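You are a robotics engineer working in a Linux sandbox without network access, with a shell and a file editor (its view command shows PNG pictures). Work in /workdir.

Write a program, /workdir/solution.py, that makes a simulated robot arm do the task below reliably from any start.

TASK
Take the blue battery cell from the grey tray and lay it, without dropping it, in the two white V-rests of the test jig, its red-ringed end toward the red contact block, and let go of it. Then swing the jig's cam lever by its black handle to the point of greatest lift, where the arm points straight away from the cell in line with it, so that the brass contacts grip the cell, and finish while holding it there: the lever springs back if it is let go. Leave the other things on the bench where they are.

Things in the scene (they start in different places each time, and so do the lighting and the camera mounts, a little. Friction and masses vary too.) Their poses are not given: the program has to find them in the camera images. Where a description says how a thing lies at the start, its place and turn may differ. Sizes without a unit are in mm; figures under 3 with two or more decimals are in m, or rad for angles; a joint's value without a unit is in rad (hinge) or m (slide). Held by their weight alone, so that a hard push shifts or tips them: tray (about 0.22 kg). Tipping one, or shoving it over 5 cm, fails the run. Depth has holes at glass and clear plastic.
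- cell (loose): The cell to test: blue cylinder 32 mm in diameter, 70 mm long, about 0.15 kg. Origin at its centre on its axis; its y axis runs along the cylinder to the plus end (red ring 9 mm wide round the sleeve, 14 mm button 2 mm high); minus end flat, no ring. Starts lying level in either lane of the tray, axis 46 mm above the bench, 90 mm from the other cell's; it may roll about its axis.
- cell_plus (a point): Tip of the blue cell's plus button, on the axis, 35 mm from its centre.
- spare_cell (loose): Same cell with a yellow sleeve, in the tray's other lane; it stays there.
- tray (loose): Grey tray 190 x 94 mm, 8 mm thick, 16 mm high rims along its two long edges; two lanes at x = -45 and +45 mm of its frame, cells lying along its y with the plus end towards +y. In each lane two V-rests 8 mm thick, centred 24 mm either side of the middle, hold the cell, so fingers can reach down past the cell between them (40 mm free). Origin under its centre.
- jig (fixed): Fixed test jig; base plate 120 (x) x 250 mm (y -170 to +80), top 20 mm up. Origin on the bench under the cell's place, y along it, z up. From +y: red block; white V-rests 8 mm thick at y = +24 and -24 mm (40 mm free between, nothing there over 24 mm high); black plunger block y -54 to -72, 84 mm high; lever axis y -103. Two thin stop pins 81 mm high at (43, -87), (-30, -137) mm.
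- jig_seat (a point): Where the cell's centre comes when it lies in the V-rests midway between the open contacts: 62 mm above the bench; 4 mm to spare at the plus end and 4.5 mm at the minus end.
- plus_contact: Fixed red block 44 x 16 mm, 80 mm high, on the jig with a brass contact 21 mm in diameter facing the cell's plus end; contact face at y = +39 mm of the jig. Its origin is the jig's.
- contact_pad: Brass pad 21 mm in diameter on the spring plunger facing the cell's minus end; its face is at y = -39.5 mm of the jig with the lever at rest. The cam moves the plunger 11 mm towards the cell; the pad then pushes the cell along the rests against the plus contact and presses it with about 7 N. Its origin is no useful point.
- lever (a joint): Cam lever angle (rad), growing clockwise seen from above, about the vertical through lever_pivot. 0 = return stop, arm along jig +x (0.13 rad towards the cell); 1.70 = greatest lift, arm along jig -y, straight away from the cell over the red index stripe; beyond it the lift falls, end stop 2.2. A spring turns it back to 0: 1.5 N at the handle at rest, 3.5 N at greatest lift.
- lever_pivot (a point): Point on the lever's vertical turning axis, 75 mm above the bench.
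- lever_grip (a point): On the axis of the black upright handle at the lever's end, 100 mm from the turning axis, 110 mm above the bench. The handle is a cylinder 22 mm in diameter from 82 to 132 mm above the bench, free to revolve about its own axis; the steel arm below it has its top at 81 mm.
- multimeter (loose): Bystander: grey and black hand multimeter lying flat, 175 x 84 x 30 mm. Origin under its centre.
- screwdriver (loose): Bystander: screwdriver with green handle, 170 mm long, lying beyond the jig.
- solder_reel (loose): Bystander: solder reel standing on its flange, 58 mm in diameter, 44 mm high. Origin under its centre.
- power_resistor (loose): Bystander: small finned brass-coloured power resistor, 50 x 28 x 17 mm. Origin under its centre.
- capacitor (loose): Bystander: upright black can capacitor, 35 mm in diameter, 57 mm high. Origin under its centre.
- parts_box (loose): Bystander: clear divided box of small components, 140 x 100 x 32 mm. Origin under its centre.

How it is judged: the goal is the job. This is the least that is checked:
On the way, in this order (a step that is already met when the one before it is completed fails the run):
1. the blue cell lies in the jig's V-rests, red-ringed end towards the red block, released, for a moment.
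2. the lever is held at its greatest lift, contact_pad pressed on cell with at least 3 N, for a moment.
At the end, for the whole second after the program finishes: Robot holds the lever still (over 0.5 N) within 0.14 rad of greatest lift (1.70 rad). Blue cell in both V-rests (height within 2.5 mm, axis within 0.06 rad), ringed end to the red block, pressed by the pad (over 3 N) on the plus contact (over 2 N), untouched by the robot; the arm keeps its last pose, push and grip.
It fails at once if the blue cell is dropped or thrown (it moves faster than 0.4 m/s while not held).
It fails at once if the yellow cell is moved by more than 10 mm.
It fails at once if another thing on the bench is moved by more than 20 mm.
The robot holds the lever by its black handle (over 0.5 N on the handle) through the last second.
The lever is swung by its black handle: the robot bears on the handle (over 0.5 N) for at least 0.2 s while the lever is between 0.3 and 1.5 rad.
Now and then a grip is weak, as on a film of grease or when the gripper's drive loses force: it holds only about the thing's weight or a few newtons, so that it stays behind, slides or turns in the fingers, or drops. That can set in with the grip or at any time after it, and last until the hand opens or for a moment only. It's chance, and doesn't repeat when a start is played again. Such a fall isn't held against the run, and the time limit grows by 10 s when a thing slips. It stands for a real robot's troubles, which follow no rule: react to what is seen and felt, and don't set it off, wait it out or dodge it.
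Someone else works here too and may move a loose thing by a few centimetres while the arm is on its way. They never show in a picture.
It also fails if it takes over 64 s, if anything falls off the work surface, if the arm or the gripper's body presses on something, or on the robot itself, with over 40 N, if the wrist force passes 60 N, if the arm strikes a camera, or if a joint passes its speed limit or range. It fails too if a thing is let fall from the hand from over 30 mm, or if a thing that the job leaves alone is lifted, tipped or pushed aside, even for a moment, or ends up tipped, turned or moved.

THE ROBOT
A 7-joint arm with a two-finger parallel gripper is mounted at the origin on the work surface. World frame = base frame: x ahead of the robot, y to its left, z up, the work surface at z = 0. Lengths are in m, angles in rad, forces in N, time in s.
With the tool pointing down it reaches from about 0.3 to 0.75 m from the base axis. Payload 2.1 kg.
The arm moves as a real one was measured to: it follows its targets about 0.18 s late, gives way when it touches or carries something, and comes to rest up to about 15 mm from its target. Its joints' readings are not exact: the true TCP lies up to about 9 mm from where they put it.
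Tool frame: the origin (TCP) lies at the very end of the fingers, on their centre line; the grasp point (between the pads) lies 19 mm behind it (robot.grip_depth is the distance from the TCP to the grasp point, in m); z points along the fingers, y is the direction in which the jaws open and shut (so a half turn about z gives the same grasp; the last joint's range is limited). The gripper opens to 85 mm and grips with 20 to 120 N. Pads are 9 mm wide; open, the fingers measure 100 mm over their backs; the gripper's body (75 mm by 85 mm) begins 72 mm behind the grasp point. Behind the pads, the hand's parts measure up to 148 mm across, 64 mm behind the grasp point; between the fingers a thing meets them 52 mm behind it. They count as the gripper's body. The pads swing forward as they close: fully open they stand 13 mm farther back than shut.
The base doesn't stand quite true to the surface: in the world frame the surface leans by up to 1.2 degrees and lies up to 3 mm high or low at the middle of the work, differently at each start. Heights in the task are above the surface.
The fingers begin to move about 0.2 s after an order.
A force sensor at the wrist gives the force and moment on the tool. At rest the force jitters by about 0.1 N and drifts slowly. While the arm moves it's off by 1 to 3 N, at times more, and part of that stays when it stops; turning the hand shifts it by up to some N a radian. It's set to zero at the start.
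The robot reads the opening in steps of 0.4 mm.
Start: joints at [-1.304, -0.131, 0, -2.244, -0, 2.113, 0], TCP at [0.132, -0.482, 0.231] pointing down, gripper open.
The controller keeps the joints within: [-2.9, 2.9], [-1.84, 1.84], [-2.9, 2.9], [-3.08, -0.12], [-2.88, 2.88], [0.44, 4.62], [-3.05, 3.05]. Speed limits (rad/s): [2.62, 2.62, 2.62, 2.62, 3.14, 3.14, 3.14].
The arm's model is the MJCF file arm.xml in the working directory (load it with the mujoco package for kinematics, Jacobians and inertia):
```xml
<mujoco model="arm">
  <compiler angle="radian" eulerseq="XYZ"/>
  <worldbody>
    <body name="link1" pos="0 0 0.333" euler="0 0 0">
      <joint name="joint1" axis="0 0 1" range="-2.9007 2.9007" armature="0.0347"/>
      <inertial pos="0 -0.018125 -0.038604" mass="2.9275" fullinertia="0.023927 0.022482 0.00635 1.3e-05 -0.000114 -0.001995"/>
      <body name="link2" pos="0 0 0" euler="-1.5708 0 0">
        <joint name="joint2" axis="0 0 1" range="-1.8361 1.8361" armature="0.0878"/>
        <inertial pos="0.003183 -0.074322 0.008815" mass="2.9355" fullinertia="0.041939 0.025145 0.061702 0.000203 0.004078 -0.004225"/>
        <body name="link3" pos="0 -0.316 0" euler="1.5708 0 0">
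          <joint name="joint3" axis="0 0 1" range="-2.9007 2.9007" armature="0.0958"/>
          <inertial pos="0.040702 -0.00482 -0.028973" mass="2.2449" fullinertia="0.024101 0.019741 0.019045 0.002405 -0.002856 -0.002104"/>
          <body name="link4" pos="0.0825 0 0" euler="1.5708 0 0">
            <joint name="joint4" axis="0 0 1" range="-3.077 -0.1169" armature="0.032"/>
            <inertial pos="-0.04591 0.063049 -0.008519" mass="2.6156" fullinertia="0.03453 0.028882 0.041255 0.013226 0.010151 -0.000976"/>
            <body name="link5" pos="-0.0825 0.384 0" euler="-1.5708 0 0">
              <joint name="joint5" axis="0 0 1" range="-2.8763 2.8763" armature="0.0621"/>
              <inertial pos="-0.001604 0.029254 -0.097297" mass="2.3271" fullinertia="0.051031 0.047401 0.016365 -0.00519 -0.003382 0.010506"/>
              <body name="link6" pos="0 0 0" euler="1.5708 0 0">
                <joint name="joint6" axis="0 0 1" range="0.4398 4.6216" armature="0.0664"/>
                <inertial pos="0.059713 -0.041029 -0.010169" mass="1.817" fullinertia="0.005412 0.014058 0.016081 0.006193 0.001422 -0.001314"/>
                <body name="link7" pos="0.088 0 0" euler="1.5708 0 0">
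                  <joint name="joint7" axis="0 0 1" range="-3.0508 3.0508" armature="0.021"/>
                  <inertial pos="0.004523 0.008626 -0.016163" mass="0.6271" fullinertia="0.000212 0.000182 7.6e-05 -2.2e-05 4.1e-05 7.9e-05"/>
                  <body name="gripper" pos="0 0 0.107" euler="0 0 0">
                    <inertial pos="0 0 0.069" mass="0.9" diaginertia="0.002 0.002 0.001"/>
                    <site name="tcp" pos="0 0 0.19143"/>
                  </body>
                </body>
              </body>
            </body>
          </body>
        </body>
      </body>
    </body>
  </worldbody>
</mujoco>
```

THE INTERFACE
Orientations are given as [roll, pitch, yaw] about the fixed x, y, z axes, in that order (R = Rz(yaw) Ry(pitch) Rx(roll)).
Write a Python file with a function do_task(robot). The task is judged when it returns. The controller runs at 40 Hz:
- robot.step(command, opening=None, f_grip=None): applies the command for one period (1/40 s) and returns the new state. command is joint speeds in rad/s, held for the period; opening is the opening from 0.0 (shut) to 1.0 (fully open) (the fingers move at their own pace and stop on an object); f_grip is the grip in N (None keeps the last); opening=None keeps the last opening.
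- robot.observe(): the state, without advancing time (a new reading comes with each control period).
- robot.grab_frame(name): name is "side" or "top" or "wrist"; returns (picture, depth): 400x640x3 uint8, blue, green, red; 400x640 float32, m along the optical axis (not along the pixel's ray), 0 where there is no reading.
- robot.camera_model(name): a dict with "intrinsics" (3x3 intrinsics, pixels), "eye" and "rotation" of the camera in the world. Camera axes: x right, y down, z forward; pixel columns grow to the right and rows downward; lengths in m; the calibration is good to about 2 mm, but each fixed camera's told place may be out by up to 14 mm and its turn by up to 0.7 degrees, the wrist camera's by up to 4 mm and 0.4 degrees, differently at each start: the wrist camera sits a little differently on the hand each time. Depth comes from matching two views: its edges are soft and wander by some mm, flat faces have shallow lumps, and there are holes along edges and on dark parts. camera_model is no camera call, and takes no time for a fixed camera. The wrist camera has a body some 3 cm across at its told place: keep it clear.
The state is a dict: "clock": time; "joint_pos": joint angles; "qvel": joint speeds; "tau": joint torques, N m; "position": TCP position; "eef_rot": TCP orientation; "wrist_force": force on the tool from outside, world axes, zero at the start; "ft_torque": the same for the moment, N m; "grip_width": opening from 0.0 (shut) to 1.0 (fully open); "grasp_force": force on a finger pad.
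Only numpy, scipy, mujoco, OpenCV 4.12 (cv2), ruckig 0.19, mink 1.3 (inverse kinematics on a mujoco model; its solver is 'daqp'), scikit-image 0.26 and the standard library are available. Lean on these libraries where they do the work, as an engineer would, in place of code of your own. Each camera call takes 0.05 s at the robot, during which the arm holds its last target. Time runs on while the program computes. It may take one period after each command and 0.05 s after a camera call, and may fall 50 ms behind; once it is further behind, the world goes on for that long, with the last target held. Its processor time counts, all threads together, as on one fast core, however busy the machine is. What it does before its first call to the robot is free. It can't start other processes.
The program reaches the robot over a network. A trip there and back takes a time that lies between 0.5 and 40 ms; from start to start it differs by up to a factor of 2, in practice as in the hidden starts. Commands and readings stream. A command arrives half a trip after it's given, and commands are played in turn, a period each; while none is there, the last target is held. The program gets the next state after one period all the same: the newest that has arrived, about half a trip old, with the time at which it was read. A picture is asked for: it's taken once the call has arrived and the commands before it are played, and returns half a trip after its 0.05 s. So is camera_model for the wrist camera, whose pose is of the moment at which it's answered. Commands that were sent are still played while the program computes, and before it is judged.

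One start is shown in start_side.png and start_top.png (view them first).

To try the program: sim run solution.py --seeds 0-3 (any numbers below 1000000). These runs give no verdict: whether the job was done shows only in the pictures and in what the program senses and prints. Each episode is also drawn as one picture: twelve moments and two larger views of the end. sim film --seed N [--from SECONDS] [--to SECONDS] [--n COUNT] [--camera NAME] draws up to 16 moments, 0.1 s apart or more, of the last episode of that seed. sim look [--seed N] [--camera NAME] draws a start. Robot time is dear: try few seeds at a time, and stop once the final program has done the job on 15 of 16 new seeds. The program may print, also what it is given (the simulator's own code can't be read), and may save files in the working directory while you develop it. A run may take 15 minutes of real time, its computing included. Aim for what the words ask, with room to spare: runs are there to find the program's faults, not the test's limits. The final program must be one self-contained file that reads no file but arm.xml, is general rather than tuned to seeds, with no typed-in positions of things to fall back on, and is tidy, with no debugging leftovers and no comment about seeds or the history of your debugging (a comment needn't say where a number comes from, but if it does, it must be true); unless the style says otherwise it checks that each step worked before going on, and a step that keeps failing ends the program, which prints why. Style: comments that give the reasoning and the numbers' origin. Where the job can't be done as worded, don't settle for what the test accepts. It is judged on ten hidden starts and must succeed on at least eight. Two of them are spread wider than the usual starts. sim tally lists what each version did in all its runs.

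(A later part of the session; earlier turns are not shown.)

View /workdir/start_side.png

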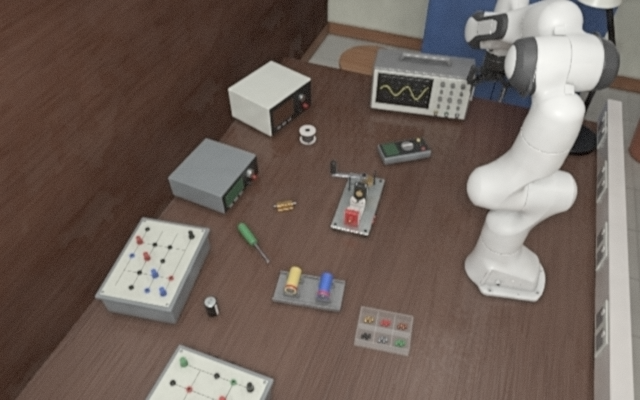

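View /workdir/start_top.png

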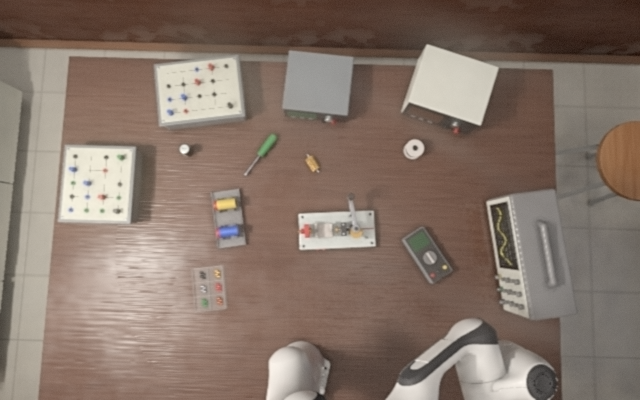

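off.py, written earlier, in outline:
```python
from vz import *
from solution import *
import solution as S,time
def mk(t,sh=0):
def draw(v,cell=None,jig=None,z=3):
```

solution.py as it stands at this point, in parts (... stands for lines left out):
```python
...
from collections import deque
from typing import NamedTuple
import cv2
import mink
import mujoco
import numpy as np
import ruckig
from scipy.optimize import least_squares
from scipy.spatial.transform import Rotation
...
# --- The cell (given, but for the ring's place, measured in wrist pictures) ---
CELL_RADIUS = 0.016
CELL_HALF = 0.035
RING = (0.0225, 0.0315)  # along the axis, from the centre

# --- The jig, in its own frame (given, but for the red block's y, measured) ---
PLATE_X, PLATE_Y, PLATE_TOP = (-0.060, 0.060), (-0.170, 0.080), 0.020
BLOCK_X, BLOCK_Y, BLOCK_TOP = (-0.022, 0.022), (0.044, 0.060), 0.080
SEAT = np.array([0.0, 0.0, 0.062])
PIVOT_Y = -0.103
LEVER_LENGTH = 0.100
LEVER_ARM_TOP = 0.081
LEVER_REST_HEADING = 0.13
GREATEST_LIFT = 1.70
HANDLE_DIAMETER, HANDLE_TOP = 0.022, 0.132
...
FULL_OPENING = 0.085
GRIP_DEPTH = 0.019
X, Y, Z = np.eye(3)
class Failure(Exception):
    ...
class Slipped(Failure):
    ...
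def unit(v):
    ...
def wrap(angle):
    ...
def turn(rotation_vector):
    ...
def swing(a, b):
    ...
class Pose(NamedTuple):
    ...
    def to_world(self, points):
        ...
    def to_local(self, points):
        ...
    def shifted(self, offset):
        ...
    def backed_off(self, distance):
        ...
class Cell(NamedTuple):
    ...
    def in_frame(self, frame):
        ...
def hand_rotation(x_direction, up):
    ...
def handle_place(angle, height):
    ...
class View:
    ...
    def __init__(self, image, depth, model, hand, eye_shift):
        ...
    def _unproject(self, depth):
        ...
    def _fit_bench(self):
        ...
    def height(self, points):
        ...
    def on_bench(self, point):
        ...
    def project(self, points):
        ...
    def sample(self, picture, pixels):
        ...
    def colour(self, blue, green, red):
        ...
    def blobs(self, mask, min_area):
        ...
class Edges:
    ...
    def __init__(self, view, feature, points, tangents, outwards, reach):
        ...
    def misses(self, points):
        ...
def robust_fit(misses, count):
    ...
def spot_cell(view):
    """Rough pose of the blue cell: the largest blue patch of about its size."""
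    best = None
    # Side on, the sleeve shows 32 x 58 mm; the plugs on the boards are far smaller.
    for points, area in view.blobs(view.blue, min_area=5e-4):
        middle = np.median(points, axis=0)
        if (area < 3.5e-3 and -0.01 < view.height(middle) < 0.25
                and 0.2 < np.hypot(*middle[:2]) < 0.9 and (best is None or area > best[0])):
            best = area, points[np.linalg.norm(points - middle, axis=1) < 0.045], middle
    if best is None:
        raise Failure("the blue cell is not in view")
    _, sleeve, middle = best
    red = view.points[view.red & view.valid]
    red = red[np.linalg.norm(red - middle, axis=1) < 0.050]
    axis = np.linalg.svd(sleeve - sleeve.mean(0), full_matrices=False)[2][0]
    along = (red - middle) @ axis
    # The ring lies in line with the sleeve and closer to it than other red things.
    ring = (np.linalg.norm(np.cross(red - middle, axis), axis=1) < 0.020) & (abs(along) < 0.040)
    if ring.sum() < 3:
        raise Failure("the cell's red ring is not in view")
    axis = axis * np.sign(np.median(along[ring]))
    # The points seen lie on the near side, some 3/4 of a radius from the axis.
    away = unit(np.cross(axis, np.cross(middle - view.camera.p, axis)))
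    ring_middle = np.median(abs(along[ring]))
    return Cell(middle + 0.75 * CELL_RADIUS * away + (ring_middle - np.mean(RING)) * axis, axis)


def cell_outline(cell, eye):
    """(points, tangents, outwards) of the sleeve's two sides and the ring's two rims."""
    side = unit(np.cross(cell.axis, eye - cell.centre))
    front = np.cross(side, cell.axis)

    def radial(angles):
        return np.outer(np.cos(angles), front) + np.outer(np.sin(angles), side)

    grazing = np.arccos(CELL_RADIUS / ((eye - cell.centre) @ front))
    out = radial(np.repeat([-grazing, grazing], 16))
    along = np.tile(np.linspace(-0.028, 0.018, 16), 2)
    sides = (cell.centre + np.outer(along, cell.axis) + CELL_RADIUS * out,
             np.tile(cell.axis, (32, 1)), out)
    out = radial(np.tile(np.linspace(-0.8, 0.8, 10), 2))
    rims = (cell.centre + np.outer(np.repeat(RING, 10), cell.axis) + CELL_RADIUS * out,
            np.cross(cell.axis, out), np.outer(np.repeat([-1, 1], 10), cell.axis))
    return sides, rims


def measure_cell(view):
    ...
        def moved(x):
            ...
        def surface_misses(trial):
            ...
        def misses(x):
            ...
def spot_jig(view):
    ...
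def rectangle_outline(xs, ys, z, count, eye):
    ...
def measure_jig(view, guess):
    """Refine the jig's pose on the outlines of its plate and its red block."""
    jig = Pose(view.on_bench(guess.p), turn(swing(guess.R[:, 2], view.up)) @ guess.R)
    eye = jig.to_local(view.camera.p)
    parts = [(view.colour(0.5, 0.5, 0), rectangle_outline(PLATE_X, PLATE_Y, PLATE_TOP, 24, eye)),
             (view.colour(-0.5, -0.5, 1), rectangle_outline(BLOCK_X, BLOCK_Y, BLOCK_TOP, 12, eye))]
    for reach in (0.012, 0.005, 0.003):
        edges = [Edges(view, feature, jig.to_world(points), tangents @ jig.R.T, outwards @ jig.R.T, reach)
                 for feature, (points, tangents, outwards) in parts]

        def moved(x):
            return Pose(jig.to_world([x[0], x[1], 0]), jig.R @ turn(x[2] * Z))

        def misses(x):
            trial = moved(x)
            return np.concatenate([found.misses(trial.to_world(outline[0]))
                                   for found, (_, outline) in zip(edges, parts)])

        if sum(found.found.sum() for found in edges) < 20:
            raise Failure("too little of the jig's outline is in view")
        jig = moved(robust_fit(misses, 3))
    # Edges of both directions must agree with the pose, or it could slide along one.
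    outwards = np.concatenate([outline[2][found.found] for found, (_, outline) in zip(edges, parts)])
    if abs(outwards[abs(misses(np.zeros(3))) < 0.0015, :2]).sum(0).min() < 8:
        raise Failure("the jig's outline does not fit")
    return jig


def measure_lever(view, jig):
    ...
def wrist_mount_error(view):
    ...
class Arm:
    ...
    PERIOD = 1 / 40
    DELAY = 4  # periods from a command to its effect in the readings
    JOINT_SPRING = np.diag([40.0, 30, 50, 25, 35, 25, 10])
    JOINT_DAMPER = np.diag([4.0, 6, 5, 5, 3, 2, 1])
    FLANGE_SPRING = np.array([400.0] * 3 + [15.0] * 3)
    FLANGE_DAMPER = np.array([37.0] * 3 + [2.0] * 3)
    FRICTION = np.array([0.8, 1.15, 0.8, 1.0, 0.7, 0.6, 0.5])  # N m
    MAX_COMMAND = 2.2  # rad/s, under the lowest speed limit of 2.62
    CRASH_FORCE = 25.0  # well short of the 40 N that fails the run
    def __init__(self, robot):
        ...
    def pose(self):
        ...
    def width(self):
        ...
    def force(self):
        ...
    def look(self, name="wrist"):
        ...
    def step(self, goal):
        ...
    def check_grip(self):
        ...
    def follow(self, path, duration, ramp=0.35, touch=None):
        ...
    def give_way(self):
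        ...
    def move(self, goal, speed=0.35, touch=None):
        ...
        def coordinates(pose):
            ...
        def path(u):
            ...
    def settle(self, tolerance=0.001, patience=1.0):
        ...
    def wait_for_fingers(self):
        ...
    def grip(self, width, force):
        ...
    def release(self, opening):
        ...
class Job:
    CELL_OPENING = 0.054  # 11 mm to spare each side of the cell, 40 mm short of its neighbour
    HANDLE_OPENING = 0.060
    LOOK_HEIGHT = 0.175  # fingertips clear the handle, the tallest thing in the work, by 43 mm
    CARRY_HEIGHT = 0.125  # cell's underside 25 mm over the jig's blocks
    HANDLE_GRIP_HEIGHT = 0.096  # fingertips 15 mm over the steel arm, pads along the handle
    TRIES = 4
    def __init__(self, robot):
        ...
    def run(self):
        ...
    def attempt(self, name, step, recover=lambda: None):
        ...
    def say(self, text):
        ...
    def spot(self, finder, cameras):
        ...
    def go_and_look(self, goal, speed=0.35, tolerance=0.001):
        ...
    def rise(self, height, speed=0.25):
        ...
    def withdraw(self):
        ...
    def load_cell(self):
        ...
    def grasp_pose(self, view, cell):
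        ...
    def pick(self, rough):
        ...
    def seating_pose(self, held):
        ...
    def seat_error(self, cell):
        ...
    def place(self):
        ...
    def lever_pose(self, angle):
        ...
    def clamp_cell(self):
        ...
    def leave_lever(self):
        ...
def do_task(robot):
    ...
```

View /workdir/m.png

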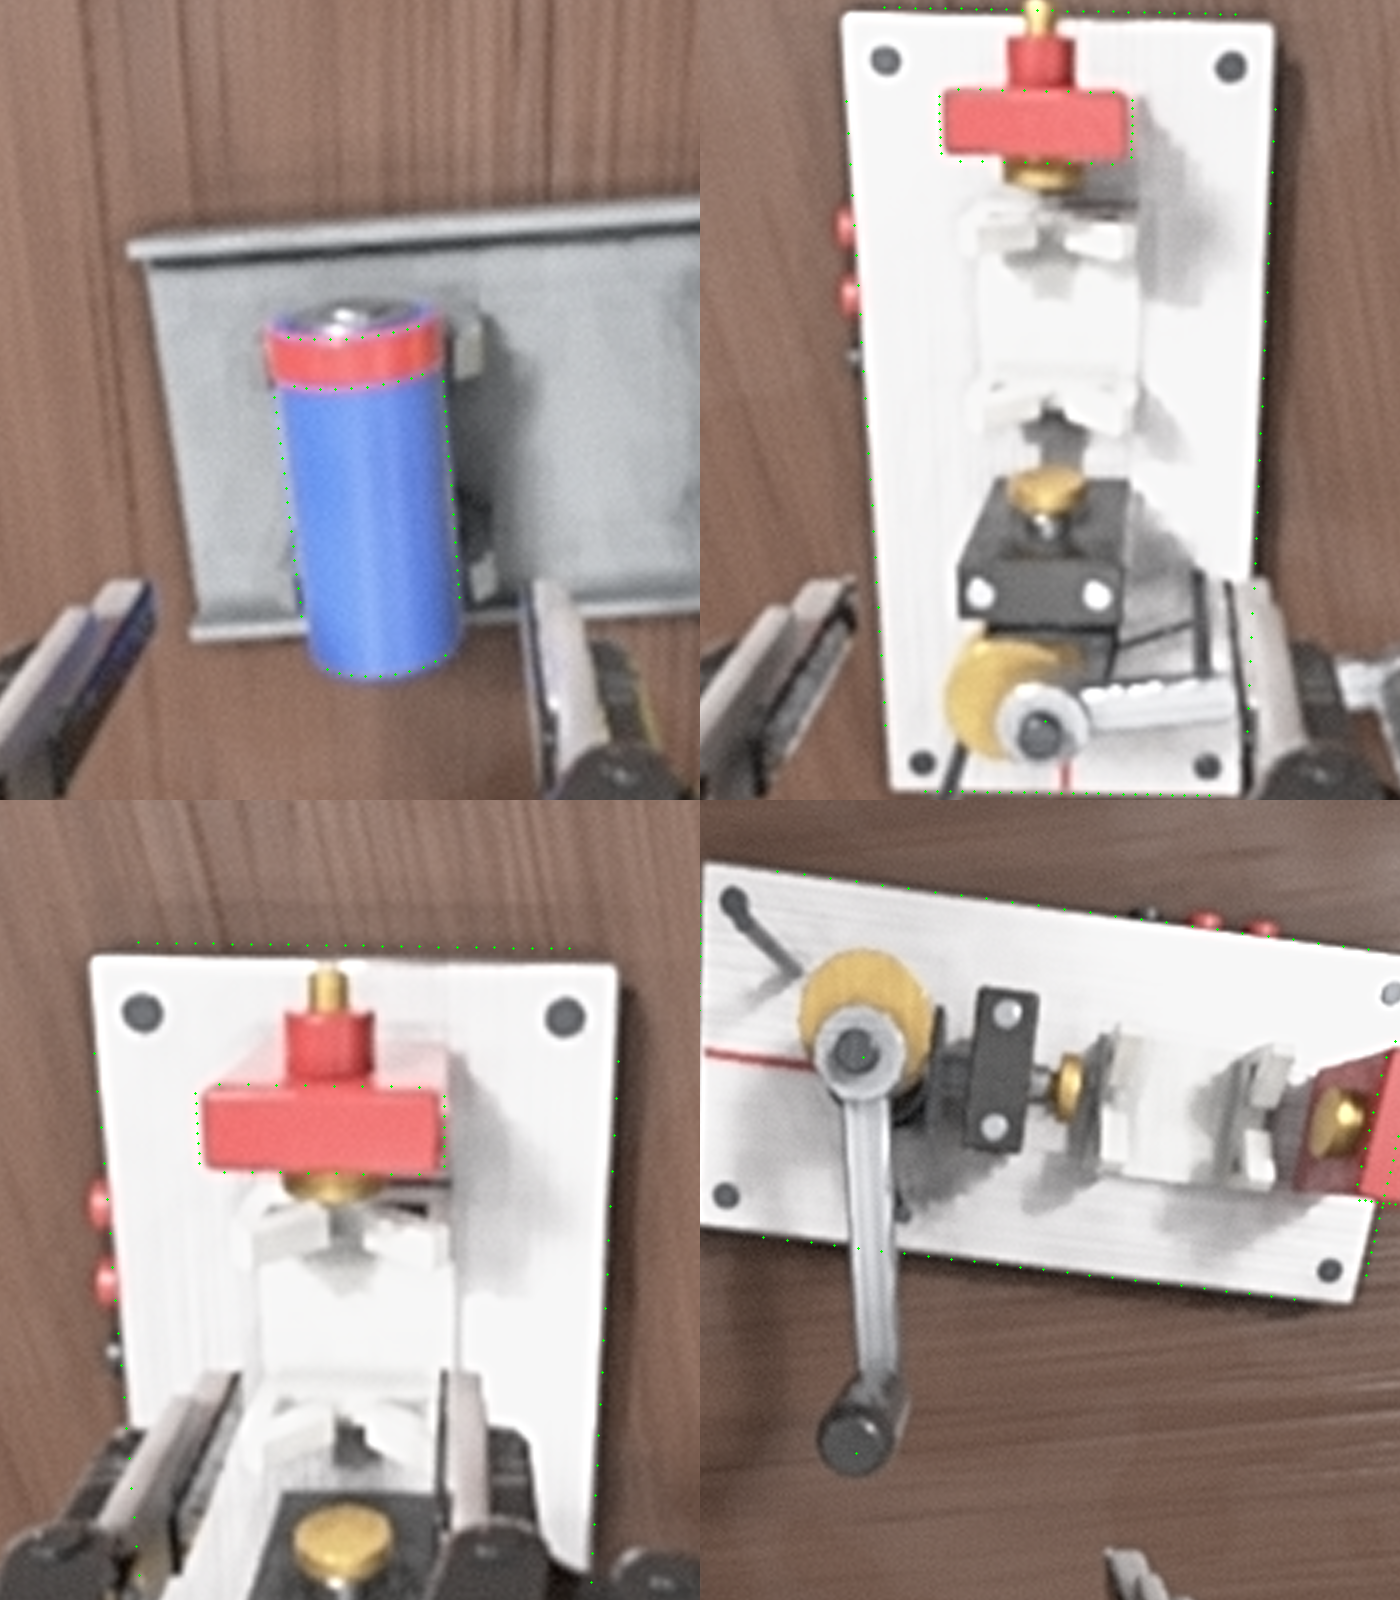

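```bash
cd /workdir; cat > cal.py <<'E'
from off import *
import sys
def edgeoffs(v,j):
    out=[]
    for f,a in ((v.colour(.5,.5,0),(PLATE_X,PLATE_Y,PLATE_TOP,24)),(v.colour(-.5,-.5,1),(BLOCK_X,BLOCK_Y,BLOCK_TOP,12))):
        p,t,o=rectangle_outline(*a,j.to_local(v.camera.p));e=Edges(v,f,j.to_world(p),t@j.R.T,o@j.R.T,.006);m=-e.misses(j.to_world(p))*1e3;o=o[e.found]
        out.append([np.median(m[o@d>.9]) if (o@d>.9).sum()>3 else np.nan for d in (-X,X,-Y,Y)])
    h=v.height(v.points);l=j.to_local(v.points)
    hp=np.median(h[v.valid&(abs(abs(l[...,0])-.045)<.008)&(abs(l[...,1])<.06)&(h<.03)]);hb=np.median(h[v.valid&(abs(l[...,0])<.016)&(abs(l[...,1]-.051)<.004)&(h>.07)&(h<.09)])
    return np.array(out).round(1).tolist(),round(hp*1e3,1),round(hb*1e3,1),(j.to_local(v.camera.p)*1e3).round()
if __name__=='__main__':
  D,L=pickle.load(open('d/p1.pkl','rb'))
  for n in ('j1','j2','l1','j3'):
    v=mk(D[n]);j=measure_jig(v,spot_jig(v));print(n,*edgeoffs(v,j))
  D0,_=pickle.load(open('d/p0.pkl','rb'))
  print(cv2.cvtColor(D0['top'][0],cv2.COLOR_BGR2HSV)[199:204,202:210].transpose(2,0,1))
E
python cal.py
```

```text
j1 [[-0.2, -1.0, -0.2, -1.8], [-0.5, nan, -1.2, 0.6]] 19.9 79.7 [ 31.  66. 343.]
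j2 [[-0.8, -0.8, nan, nan], [-0.7, -0.4, 0.1, nan]] 19.9 79.7 [ 28.  98. 274.]
l1 [[-0.5, -1.0, 0.1, -2.8], [-0.3, -0.1, nan, 0.3]] 20.0 79.8 [ 24. -62. 334.]
j3 [[-0.4, -0.4, -0.1, -1.4], [-0.8, -0.3, nan, 0.4]] 19.9 79.8 [-15. -68. 354.]
[[[  7   5   1 177 172 163 143 127]
  [  6   5   1 178 173 164 146 128]
  [  7   5   2 178 173 166 149 131]
  [  8   5   3 179 174 167 153 133]
  [  8   6   3   0 175 169 157 136]]

 [[102 105  96  90  89  76  65  76]
  [ 99 108  95  85  81  72  60  69]
  [100 104  92  80  79  73  58  73]
  [ 94 104  93  83  86  81  66  75]
  [ 94  97  92  83  89  87  70  71]]

 [[127 139 167 193 198 190 181 195]
  [132 135 170 207 220 210 196 213]
  [127 137 171 216 226 213 189 200]
  [130 133 165 199 204 195 175 176]
  [128 132 153 184 183 175 163 161]]]
```

```bash
cd /workdir; python - <<'E'
s=open('solution.py').read()
a=s.index("    red = view.points[view.red & view.valid]\n");b=s.index("def cell_outline")
s=s[:a]+'''    axis = np.linalg.svd(sleeve - sleeve.mean(0), full_matrices=False)[2][0]
    # The ring is the reddest place on the sleeve's line, 33 mm from the blue's middle
    # or less if part of the blue is hidden.
    along = np.linspace(-0.040, 0.040, 81)
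    redness = view.sample(view.colour(0, -1, 1), view.project(middle + np.outer(along, axis))[0])
    ring = along[np.convolve(redness, np.hanning(9), "same").argmax()]
    if redness.max() < 25 or abs(ring) < 0.010:
        raise Failure("the cell's red ring is not in view")
    axis = axis * np.sign(ring)
    # The points seen lie on the near side, most of a radius from the axis.
    away = unit(np.cross(axis, np.cross(middle - view.camera.p, axis)))
    return Cell(middle + 0.85 * CELL_RADIUS * away + (abs(ring) - np.mean(RING)) * axis, axis)


'''+s[b:]
s=s.replace("(0.044, 0.060)","(0.046, 0.062)")
s=s.replace('''            return np.concatenate([found.misses(trial.to_world(outline[0]))
                                   for found, (_, outline) in zip(edges, parts)])
''','''            # x[3] takes up the camera's error of scale, about 1 %, around the seat.
            return np.concatenate([found.misses(trial.to_world(outline[0] * [1 + x[3], 1 + x[3], 1]))
                                   for found, (_, outline) in zip(edges, parts)] + [[0.05 * x[3]]])
''').replace("        jig = moved(robust_fit(misses, 3))\n","        fit = robust_fit(misses, 4)\n        agree = abs(misses(fit)[:-1]) < 0.001\n        jig = moved(fit)\n").replace("outwards[abs(misses(np.zeros(3))) < 0.0015, :2]","outwards[agree, :2]")
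open('solution.py','w').write(s)
E
python off.py; python cal.py | head -4
cat > hook.py <<'E'


import pickle as _pk
_do=do_task
class _Rec:
    def __init__(s,r): s.r=r;s.F=[];s.L=[];s.grip_depth=r.grip_depth
    def observe(s): return s.r.observe()
    def grab_frame(s,n): s.f=s.r.grab_frame(n);return s.f
    def camera_model(s,n):
        c=s.r.camera_model(n);s.F.append((*s.f,c,s.r.observe(),n));return c
    def step(s,c,opening=None,f_grip=None):
        opening,f_grip=FAULT(s,opening,f_grip)
        st=s.r.step(c,opening=opening,f_grip=f_grip);s.L.append((np.array(c),opening,st,_G[0].goal.p.copy()));return st
_G=[None];_ai=Arm.__init__
def _ni(s,r): _ai(s,r);_G[0]=s
Arm.__init__=_ni
def FAULT(s,o,f): return o,f
def do_task(robot):
    r=_Rec(robot);np.set_printoptions(precision=3,suppress=True)
    key=int(robot.camera_model('top')['eye'][0]*1e7)%100000
    try: _do(r)
    finally:
        print('key',key,'mount',_G[0].mount_error*1e3);_pk.dump((r.F,r.L,_G[0].mount_error),open(f'd/r{key}.pkl','wb'))
E
cat > go.sh <<'E'
cat solution.py hook.py $2 > dev.py; sim run dev.py --seeds $1
E
```

```text
[ 1.938  -0.7442 -1.6346]
[ 2.1028 -0.7678 -1.7915]
[ 1.9054 -0.7647 -1.4183]
[ 1.8721 -0.7419 -1.7397]
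[ 2.0281 -0.7274 -1.3963]
top view 0.007
   Cell(centre=array([0.5315, 0.2911, 0.0496]), axis=array([-0.0516,  0.9536, -0.2966])) 0.032970422211663034 t 0.003
  F the blue patch does not fit the cell's shape
  jig [0.4804 0.026  0.0132] -0.22314562877903013 t 0.036
  jig [0.4798 0.028  0.0132] -0.22049430496009303 t 0.022
  F the lever's arm is not in view
side view 0.012
   Cell(centre=array([0.5073, 0.2997, 0.0386]), axis=array([-0.2762,  0.8865,  0.3712])) 0.04315608020405907 t 0.004
   Cell(centre=array([0.5122, 0.2969, 0.0383]), axis=array([-0.0618,  0.9896,  0.1296])) 0.042949987120321526 t 0.051
  jig [ 0.4662  0.0369 -0.0085] -0.13308672573188127 t 0.017
  jig [ 0.4618  0.035  -0.0084] -0.18847891572021455 t 0.021
  F the lever's arm is not in view
c1 view 0.013
   Cell(centre=array([0.5287, 0.2837, 0.0579]), axis=array([-0.0607,  0.9962,  0.0618])) 0.04609704369096419 t 0.003
   Cell(centre=array([0.5285, 0.2833, 0.057 ]), axis=array([-0.0679,  0.9975,  0.0176])) 0.045241414216247826 t 0.036
  F the jig is not in view
c2 view 0.007
   Cell(centre=array([0.5277, 0.2842, 0.0576]), axis=array([-0.0578,  0.9973,  0.0463])) 0.04618370188400454 t 0.003
   Cell(centre=array([0.5275, 0.2841, 0.0567]), axis=array([-0.0634,  0.9979,  0.0127])) 0.04531616855216303 t 0.031
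  F the jig is not in view
j1 view 0.007
  F the blue cell is not in view
  F the blue cell is not in view
  jig [0.4777 0.0195 0.0088] -0.2531932575854108 t 0.005
  jig [0.4789 0.0168 0.0088] -0.2187699840203198 t 0.026
  lever -0.06885305509980855 t 0.003
j2 view 0.007
  F the blue cell is not in view
  F the blue cell is not in view
  jig [0.4785 0.0213 0.0079] -0.22319844797995053 t 0.026
  jig [0.478  0.0196 0.0079] -0.21722889413597224 t 0.023
  lever -0.03709729217772639 t 0.003
l1 view 0.007
  F the cell's red ring is not in view
  F the cell's red ring is not in view
  jig [0.4833 0.0148 0.006 ] -0.253149810151341 t 0.005
  jig [0.4808 0.0163 0.006 ] -0.21536045996843278 t 0.027
  lever -0.025929958158956712 t 0.003
j3 view 0.007
  F the blue cell is not in view
  F the blue cell is not in view
  jig [0.4823 0.0203 0.0088] -0.22324411597055838 t 0.008
  jig [0.4806 0.0218 0.0087] -0.21534988135492528 t 0.023
  lever -0.014886619245662924 t 0.003
j1 [[-0.5, -0.8, -0.9, -0.7], [-0.5, nan, -0.2, -0.3]] 19.9 79.7 [ 31.  67. 343.]
j2 [[-0.8, -0.8, nan, nan], [-0.6, -0.4, 0.6, nan]] 19.9 79.7 [ 27.  99. 274.]
l1 [[-0.9, -0.7, -1.7, -1.0], [-0.2, -0.3, nan, -0.1]] 20.0 79.6 [ 25. -61. 334.]
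j3 [[-0.6, -0.4, -1.4, -0.5], [-0.4, -0.3, nan, -0.1]] 19.9 79.8 [-15. -67. 354.]
```

```bash
cd /workdir; python - <<'E'
s=open('solution.py').read()
s=s.replace('''            # x[3] takes up the camera's error of scale, about 1 %, around the seat.
            return np.concatenate([found.misses(trial.to_world(outline[0] * [1 + x[3], 1 + x[3], 1]))
                                   for found, (_, outline) in zip(edges, parts)] + [[0.05 * x[3]]])
''','''            # x[3] takes up the camera's error of scale, about 1 %, so that the pose
            # is truest under the hand. The last entry keeps it small.
            stretch = x[3] * (X + Y)
            return np.concatenate([found.misses(trial.to_world(points + stretch * (points - hand)))
                                   for found, (_, (points, _, _)) in zip(edges, parts)] + [[0.05 * x[3]]])
''').replace("    eye = jig.to_local(view.camera.p)\n","    eye, hand = jig.to_local([view.camera.p, view.hand.p])\n")
open('solution.py','w').write(s)
E
bash go.sh 0
```

```text
seed 0: ran (24.25 s, 0.39 s of it while the program computed)
  peaks (forces smoothed over 0.04 s; joint_speed as a share of its limit): {'wrist_N': 5.32, 'joint_speed': 0.5}
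  printed:
      7.3 s  held Cell(centre=array([-0.   ,  0.   , -0.018]), axis=array([-1.   ,  0.021, -0.002]))
     11.0 s  above [-0.525 -0.568 40.689] 0.003
     13.5 s  down True [ 0.388 -1.541 -0.237] 0.010
     15.3 s  released [-0.477 -0.059 -0.788] 0.010
     17.3 s  lever -0.005
     22.7 s  lever 1.671
    key 10627 mount [ 1.938 -0.744 -1.635]
seed 0 drawn, picture: /workdir/pics/film_3_0.png
1 run
```

View /workdir/pics/film_3_0.png

```bash
cd /workdir; cat > show.py <<'E'
from off import *
import sys
F,L,me=pickle.load(open(f'd/r{sys.argv[1]}.pkl','rb'))
o=[];j=None
for t in F:
    if t[4]!='wrist': 
        o.append(t[0].copy()) if len(sys.argv)>4 else 0;continue
    v=mk(t,me);c=None
    try:c=measure_cell(v)
    except Failure: pass
    try:j=measure_jig(v,spot_jig(v));jj=j
    except Failure:
        try: jj=measure_jig(v,j) if j else None
        except Failure: jj=None
    im=draw(v,c,jj,2)[100:700,350:850] if c or jj else cv2.resize(v.image,None,fx=2,fy=2)[100:700,350:850].copy()
    im=im.copy();cv2.putText(im,f"{t[3]['clock']:.1f}",(5,25),0,.8,(0,255,255),2);o.append(im)
o=[cv2.resize(i,(400,480),interpolation=cv2.INTER_AREA) for i in o[1:]][:20]
while len(o)%4:o.append(o[0]*0)
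cv2.imwrite('m.png',np.vstack([np.hstack(o[i:i+4]) for i in range(0,len(o),4)]))
a,b=(float(x) for x in sys.argv[2:4]) if len(sys.argv)>3 else (0,0)
st=max(1,int((b-a)*40/90))
for i in range(4,len(L),st):
    c,op,s,g=L[i]
    if a<=s['clock']<=b: print(f"{s['clock']:.2f}",np.round(s['position']*1e3,1),np.round((s['position']-L[i-4][3])*1e3,1),np.round(s['wrist_force'],1),round(op,2),round(s['grip_width']*85,1),round(s['grasp_force'],1),abs(c).max().round(2))
E
python show.py 10627 2 23
```

View /workdir/m.png

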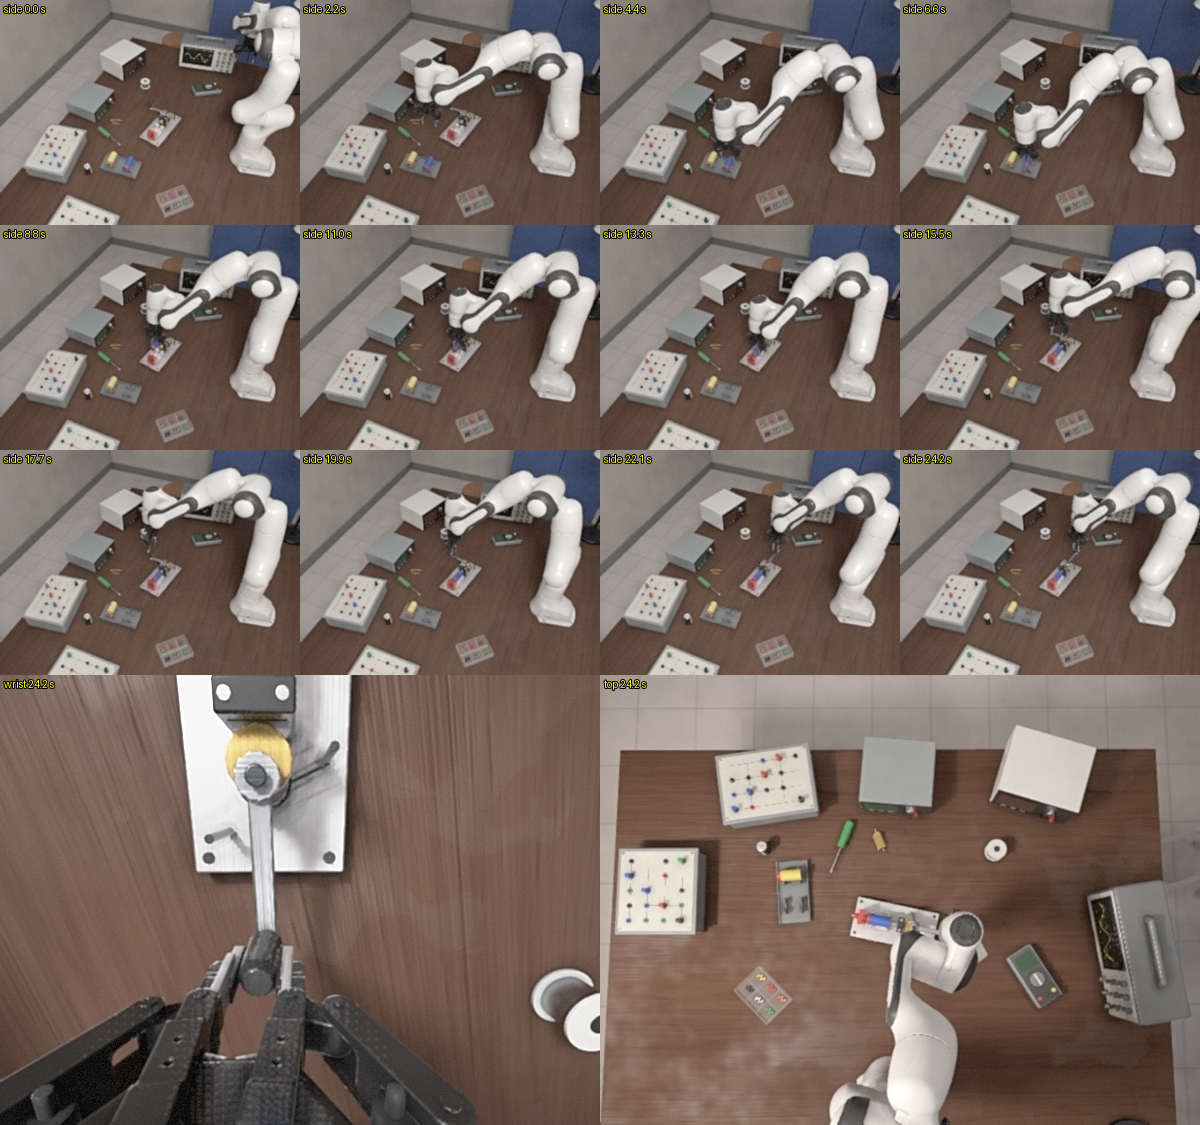

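```text
2.17 [575.8 136.4 180. ] [ 1.7 -0.1 -3.4] [-1.3  0.4  0.1] 0.64 54.1 0.0 0.81
2.40 [547.2 253.9 173.5] [ 0.4  2.7 -3.7] [-0.1  2.4 -1.7] 0.64 54.1 0.0 0.15
2.62 [529.9 293.1 172.4] [-1.5  2.  -2.7] [-0.2  1.1 -0.3] 0.64 54.1 0.0 0.08
2.85 [531.3 290.3 172.8] [ 0.4 -1.9 -2.2] [ 0.1 -0.3 -0.1] 0.64 54.1 0.0 0.01
3.18 [530.1 292.7 172.1] [-0.8  0.6 -1.9] [ 0.7 -0.2  0.2] 0.64 54.1 0.0 0.6
3.41 [527.9 289.7 147.1] [-1.7 -0.3  0.1] [-1.1 -0.5  1.2] 0.64 54.1 0.0 0.48
3.63 [525.7 286.1 100.2] [-2.  -0.6 -3.2] [-0.8 -0.4 -3. ] 0.64 54.1 0.0 0.18
3.86 [525.3 285.8  83.6] [-1.5  0.4 -2.8] [ 0.2 -0.3 -0.4] 0.64 54.1 0.0 0.03
4.08 [525.9 285.9  86.3] [-1.   0.5 -0.1] [ 0.1  0.1 -0.2] 0.64 54.1 0.0 0.03
4.42 [525.7 285.7  85.9] [-1.2  0.3  0.1] [-0.1  0.5  0.2] 0.64 54.1 0.0 0.2
4.64 [525.3 285.5  73.8] [-1.5 -0.1 -0. ] [ 1.  -0.  -0.4] 0.64 54.1 0.0 0.17
4.87 [526.7 286.3  56.6] [-0.3  0.4 -1.5] [ 0.6 -0.6 -0.1] 0.64 54.1 0.0 0.13
5.09 [526.3 286.1  41.8] [-0.6 -0.  -0.6] [-0.3  0.  -1.2] 0.64 54.1 0.0 0.1
5.32 [526.5 286.2  35.8] [-0.5 -0.  -0.3] [0.7 0.1 0.1] 0.64 54.1 0.0 0.04
5.66 [526.5 286.2  35.8] [-0.5 -0.  -0.3] [ 0.5  0.1 -0. ] 0.0 54.1 0.0 0.01
5.88 [526.5 286.2  35.8] [-0.5 -0.  -0.3] [ 0.4 -0.  -0.1] 0.0 45.5 0.0 0.01
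6.11 [526.9 286.3  36.3] [-0.1  0.1  0.2] [-0.   0.3 -0.8] 0.0 28.9 59.5 0.01
6.33 [527.  286.4  36.7] [ 0.   0.1 -1.1] [ 0.1  0.2 -2.4] 0.0 28.9 59.4 0.33
6.56 [526.3 286.   56.8] [-0.4 -0.1 -6.3] [-1.9 -1.8 -2.6] 0.0 28.9 59.4 0.32
6.78 [525.3 285.4  94. ] [-1.  -0.5 -2.8] [-0.4 -0.9 -1.8] 0.0 28.9 59.4 0.13
7.01 [525.3 285.3 114.1] [-0.8 -0.5 -1.2] [ 0.2  0.  -1. ] 0.0 28.9 59.4 0.12
7.23 [524.6 284.9 112.9] [-1.5 -0.9 -2.7] [ 0.3  0.5 -1.9] 0.0 28.9 59.4 0.01
7.58 [525.7 283.8 113.7] [-0.6  0.1 -1.9] [ 0.5  1.5 -2.4] 0.0 28.9 59.4 0.57
7.80 [529.4 248.7 112.7] [ 1.7  0.1 -2.9] [ 1.   1.9 -1.6] 0.0 28.9 59.4 0.36
8.03 [527.9 191.7 113. ] [ 2.5 -2.9 -2.5] [ 0.5 -0.  -3.5] 0.0 28.9 59.4 0.38
8.25 [519.1 142.7 113.6] [ 1.1 -0.1 -2. ] [ 1.1 -1.1 -2. ] 0.0 28.9 59.4 0.4
8.47 [507.   92.9 113.5] [ 1.4 -0.9 -2.1] [-0.7 -0.9 -1. ] 0.0 28.9 59.4 0.37
8.70 [490.3  46.5 113.6] [ 1.2 -1.9 -2. ] [ 0.4 -2.4 -1.1] 0.0 28.9 59.4 0.11
8.93 [478.7  24.8 113.8] [-0.8 -2.4 -1.7] [ 0.1 -1.4 -1.5] 0.0 28.9 59.4 0.14
9.15 [478.3  26.6 114. ] [-0.9 -0.1 -1.6] [ 0.6 -0.3 -1.8] 0.0 28.9 59.4 0.03
9.55 [478.4  26.6 113.9] [-0.8  0.1 -1. ] [ 0.9 -0.5 -1.5] 0.0 28.9 59.4 0.3
9.78 [476.9  23.8 100.4] [-0.6  1.4  0.6] [ 0.8 -0.2 -2. ] 0.0 28.9 59.4 0.16
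10.00 [475.3  21.1  89.8] [-1.4  0.7 -2.2] [ 0.4 -0.6 -1.9] 0.0 28.9 59.4 0.02
10.22 [476.3  20.8  90.5] [-0.4  0.5 -1.5] [ 0.8 -0.2 -1.5] 0.0 28.9 59.4 0.01
10.45 [476.1  20.6  90.4] [-0.7  0.3 -1.6] [ 0.8 -0.1 -1.8] 0.0 28.9 59.4 0.01
10.68 [475.9  20.6  90.4] [-0.8  0.2 -1.7] [ 0.8 -0.2 -1.6] 0.0 28.9 59.4 0.01
10.90 [475.9  20.5  90.4] [-0.8  0.1 -1.7] [ 0.9 -0.1 -1.6] 0.0 28.9 59.4 0.01
11.35 [475.7  20.5  90.3] [-1.   0.1 -1.3] [ 0.6 -0.2 -1.8] 0.0 28.9 59.4 0.15
11.57 [475.3  20.5  84.1] [-1.4 -0.1  1.3] [ 0.9 -0.2 -1.5] 0.0 28.9 59.4 0.18
11.80 [477.   20.5  71.4] [ 0.3 -0.3 -0.1] [ 0.8 -0.2 -1.6] 0.0 28.9 59.4 0.14
12.03 [476.5  20.5  59.3] [-0.2 -0.6 -1.3] [ 0.8 -1.1 -2.7] 0.0 28.9 59.4 0.07
12.25 [476.5  20.5  56.9] [-0.2 -0.6 -0.7] [ 0.7  0.1 -1.6] 0.0 28.9 59.4 0.02
12.47 [476.5  20.5  56.9] [-0.2 -0.6 -0.7] [ 0.5  0.1 -1.5] 0.0 28.9 59.4 0.34
12.70 [476.6  20.8  56.3] [-0.1 -0.3  0.4] [ 0.7 -0.5 -1.6] 0.0 28.9 59.4 0.08
12.93 [477.1  20.9  52.5] [ 0.3 -0.2  0. ] [ 1.  -0.8 -1.9] 0.0 28.9 59.4 0.04
13.15 [477.   20.8  49.1] [ 0.2 -0.3 -0. ] [-1.4 -0.6  3.4] 0.0 28.9 59.9 2.2
13.38 [477.2  20.8  49.6] [0.2 0.  0.5] [ 0.4 -0.  -1.4] 0.0 28.9 59.4 0.02
13.71 [477.   20.8  49.2] [-0.   0.   0.1] [-0.2 -0.1  0.3] 0.64 28.9 59.6 0.01
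13.93 [477.   20.7  49.2] [-0.  -0.1  0.1] [ 0.4 -0.1  0.6] 0.64 54.1 0.0 0.0
14.16 [477.   20.7  49.3] [ 0.  -0.1  0. ] [ 0.3  0.1 -0. ] 0.64 54.1 0.0 0.62
14.38 [478.4  20.9  67.3] [ 1.5  0.2 -2.6] [ 1.3 -1.9 -1.4] 0.64 54.1 0.0 0.63
14.61 [477.6  21.1 125.6] [1.1 0.7 1.5] [ 1.1 -1.1  1.1] 0.64 54.1 0.0 0.42
14.83 [476.7  21.2 174.3] [0.5 1.  2. ] [-0.3 -0.1  1. ] 0.64 54.1 0.0 0.09
15.06 [476.   21.2 180.1] [-0.1  1.  -0.9] [ 0.5 -0.2  0.1] 0.64 54.1 0.0 0.06
15.39 [476.8  21.3 181.7] [0.7 1.1 0.7] [ 0.8 -0.8 -0. ] 0.71 54.1 0.0 0.4
15.62 [477.8  19.4 181.2] [-0.7  1.8  0.7] [2.1 0.1 0.7] 0.71 60.0 0.0 1.69
15.84 [490.    5.  178.9] [-1.   1.3  0.8] [ 1.2  1.1 -0.2] 0.71 60.0 0.0 1.46
16.07 [505.9 -13.4 175.6] [0.1 0.8 0.4] [ 0.9 -0.7  0.4] 0.71 60.0 0.0 1.5
16.29 [520.1 -31.3 172.6] [0.2 1.8 0.5] [ 0.1 -1.6  0. ] 0.71 60.0 0.0 1.49
16.52 [534.  -51.7 169.8] [0.9 1.3 0.6] [-2.   1.4  0.8] 0.71 60.0 0.0 1.49
16.74 [546.7 -72.7 166.4] [1.  1.2 0.2] [-1.9  0.5 -0.1] 0.71 60.0 0.0 0.67
16.97 [554.5 -88.2 164.4] [0.9 0.2 0.2] [-2.4 -2.   0. ] 0.71 60.0 0.0 0.36
17.30 [555.2 -89.9 164.4] [0.8 0.2 0.4] [-2.5 -0.7  0.1] 0.71 60.0 0.0 0.08
17.52 [554.7 -89.9 163.4] [0.2 0.2 1.4] [-2.4 -0.1 -0.3] 0.71 60.0 0.0 0.22
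17.75 [554.2 -90.8 147.1] [-0.1 -0.5  1.2] [-2.6 -0.8 -0.1] 0.71 60.0 0.0 0.19
17.98 [553.9 -91.  127.6] [-0.2 -0.3 -0.3] [-2.9 -0.1  0.5] 0.71 60.0 0.0 0.2
18.20 [553.6 -91.8 110.8] [-0.4 -0.8  0.8] [-3.  -2.2 -1.1] 0.71 60.0 0.0 0.27
18.43 [553.4 -91.8 102.1] [-0.5 -0.6  0.1] [-2.5 -1.   0.2] 0.71 60.0 0.0 0.04
18.76 [553.5 -91.6 102.1] [-0.4 -0.5  0.1] [-2.3 -0.9  0.3] 0.0 60.0 0.0 0.0
18.98 [553.5 -91.6 102.1] [-0.4 -0.4  0.1] [-2.1 -1.2 -0.2] 0.0 51.5 0.0 0.01
19.21 [553.8 -91.4 102.4] [-0.1 -0.2  0.4] [-4.4  0.6  2.9] 0.0 20.4 44.0 0.03
19.43 [554.  -90.  102.4] [0.1 1.2 0.4] [-5.7  0.1  2.2] 0.0 20.4 43.9 0.33
19.66 [553.5 -93.1 102.4] [0.2 3.5 0.4] [-4.   2.9  1.3] 0.0 20.4 43.9 0.61
19.88 [ 550.6 -107.8  102.2] [0.4 3.4 0.1] [-4.5  1.5  0.5] 0.0 20.4 43.7 0.55
20.11 [ 545.1 -122.9  102.1] [ 0.4  2.7 -0.1] [-1.5  1.3  1.3] 0.0 20.4 43.8 0.56
20.33 [ 538.1 -135.8  101.9] [ 1.   3.1 -0.3] [-1.5  3.   0.7] 0.0 20.4 43.7 0.56
20.56 [ 528.8 -148.   101.8] [ 1.2  2.9 -0.4] [-0.6  4.1  0.2] 0.0 20.4 43.5 0.58
20.78 [ 517.6 -158.8  101.6] [ 1.3  2.6 -0.5] [-1.4  2.8  0.6] 0.0 20.4 43.5 0.58
21.01 [ 505.5 -167.3  101.5] [ 1.9  2.6 -0.6] [ 0.4  4.  -0.6] 0.0 20.4 43.4 0.59
21.23 [ 492.  -174.1  101.3] [ 2.3  2.3 -0.6] [ 4.2  2.7 -1. ] 0.0 20.4 43.3 0.6
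21.46 [ 477.7 -178.8  101.3] [ 2.7  1.9 -0.6] [ 2.9  2.8 -1.6] 0.0 20.4 43.2 0.62
21.68 [ 462.5 -181.3  101.2] [ 2.8  1.4 -0.5] [ 4.5  3.4 -1.9] 0.0 20.4 43.3 0.63
21.91 [ 447.4 -181.5  101.1] [ 3.   0.9 -0.4] [ 5.3  1.5 -0.4] 0.0 20.4 43.3 0.36
22.13 [ 435.6 -180.   101. ] [ 2.2  0.7 -0.3] [ 5.   0.9 -2.4] 0.0 20.4 43.4 1.08
22.36 [ 434.6 -179.8  101. ] [ 2.   0.7 -0.3] [ 5.4  1.4 -2.2] 0.0 20.4 43.4 0.03
22.58 [ 434.5 -179.7  101. ] [ 1.8  0.8 -0.3] [ 5.4  1.  -2.2] 0.0 20.4 43.4 0.01
```

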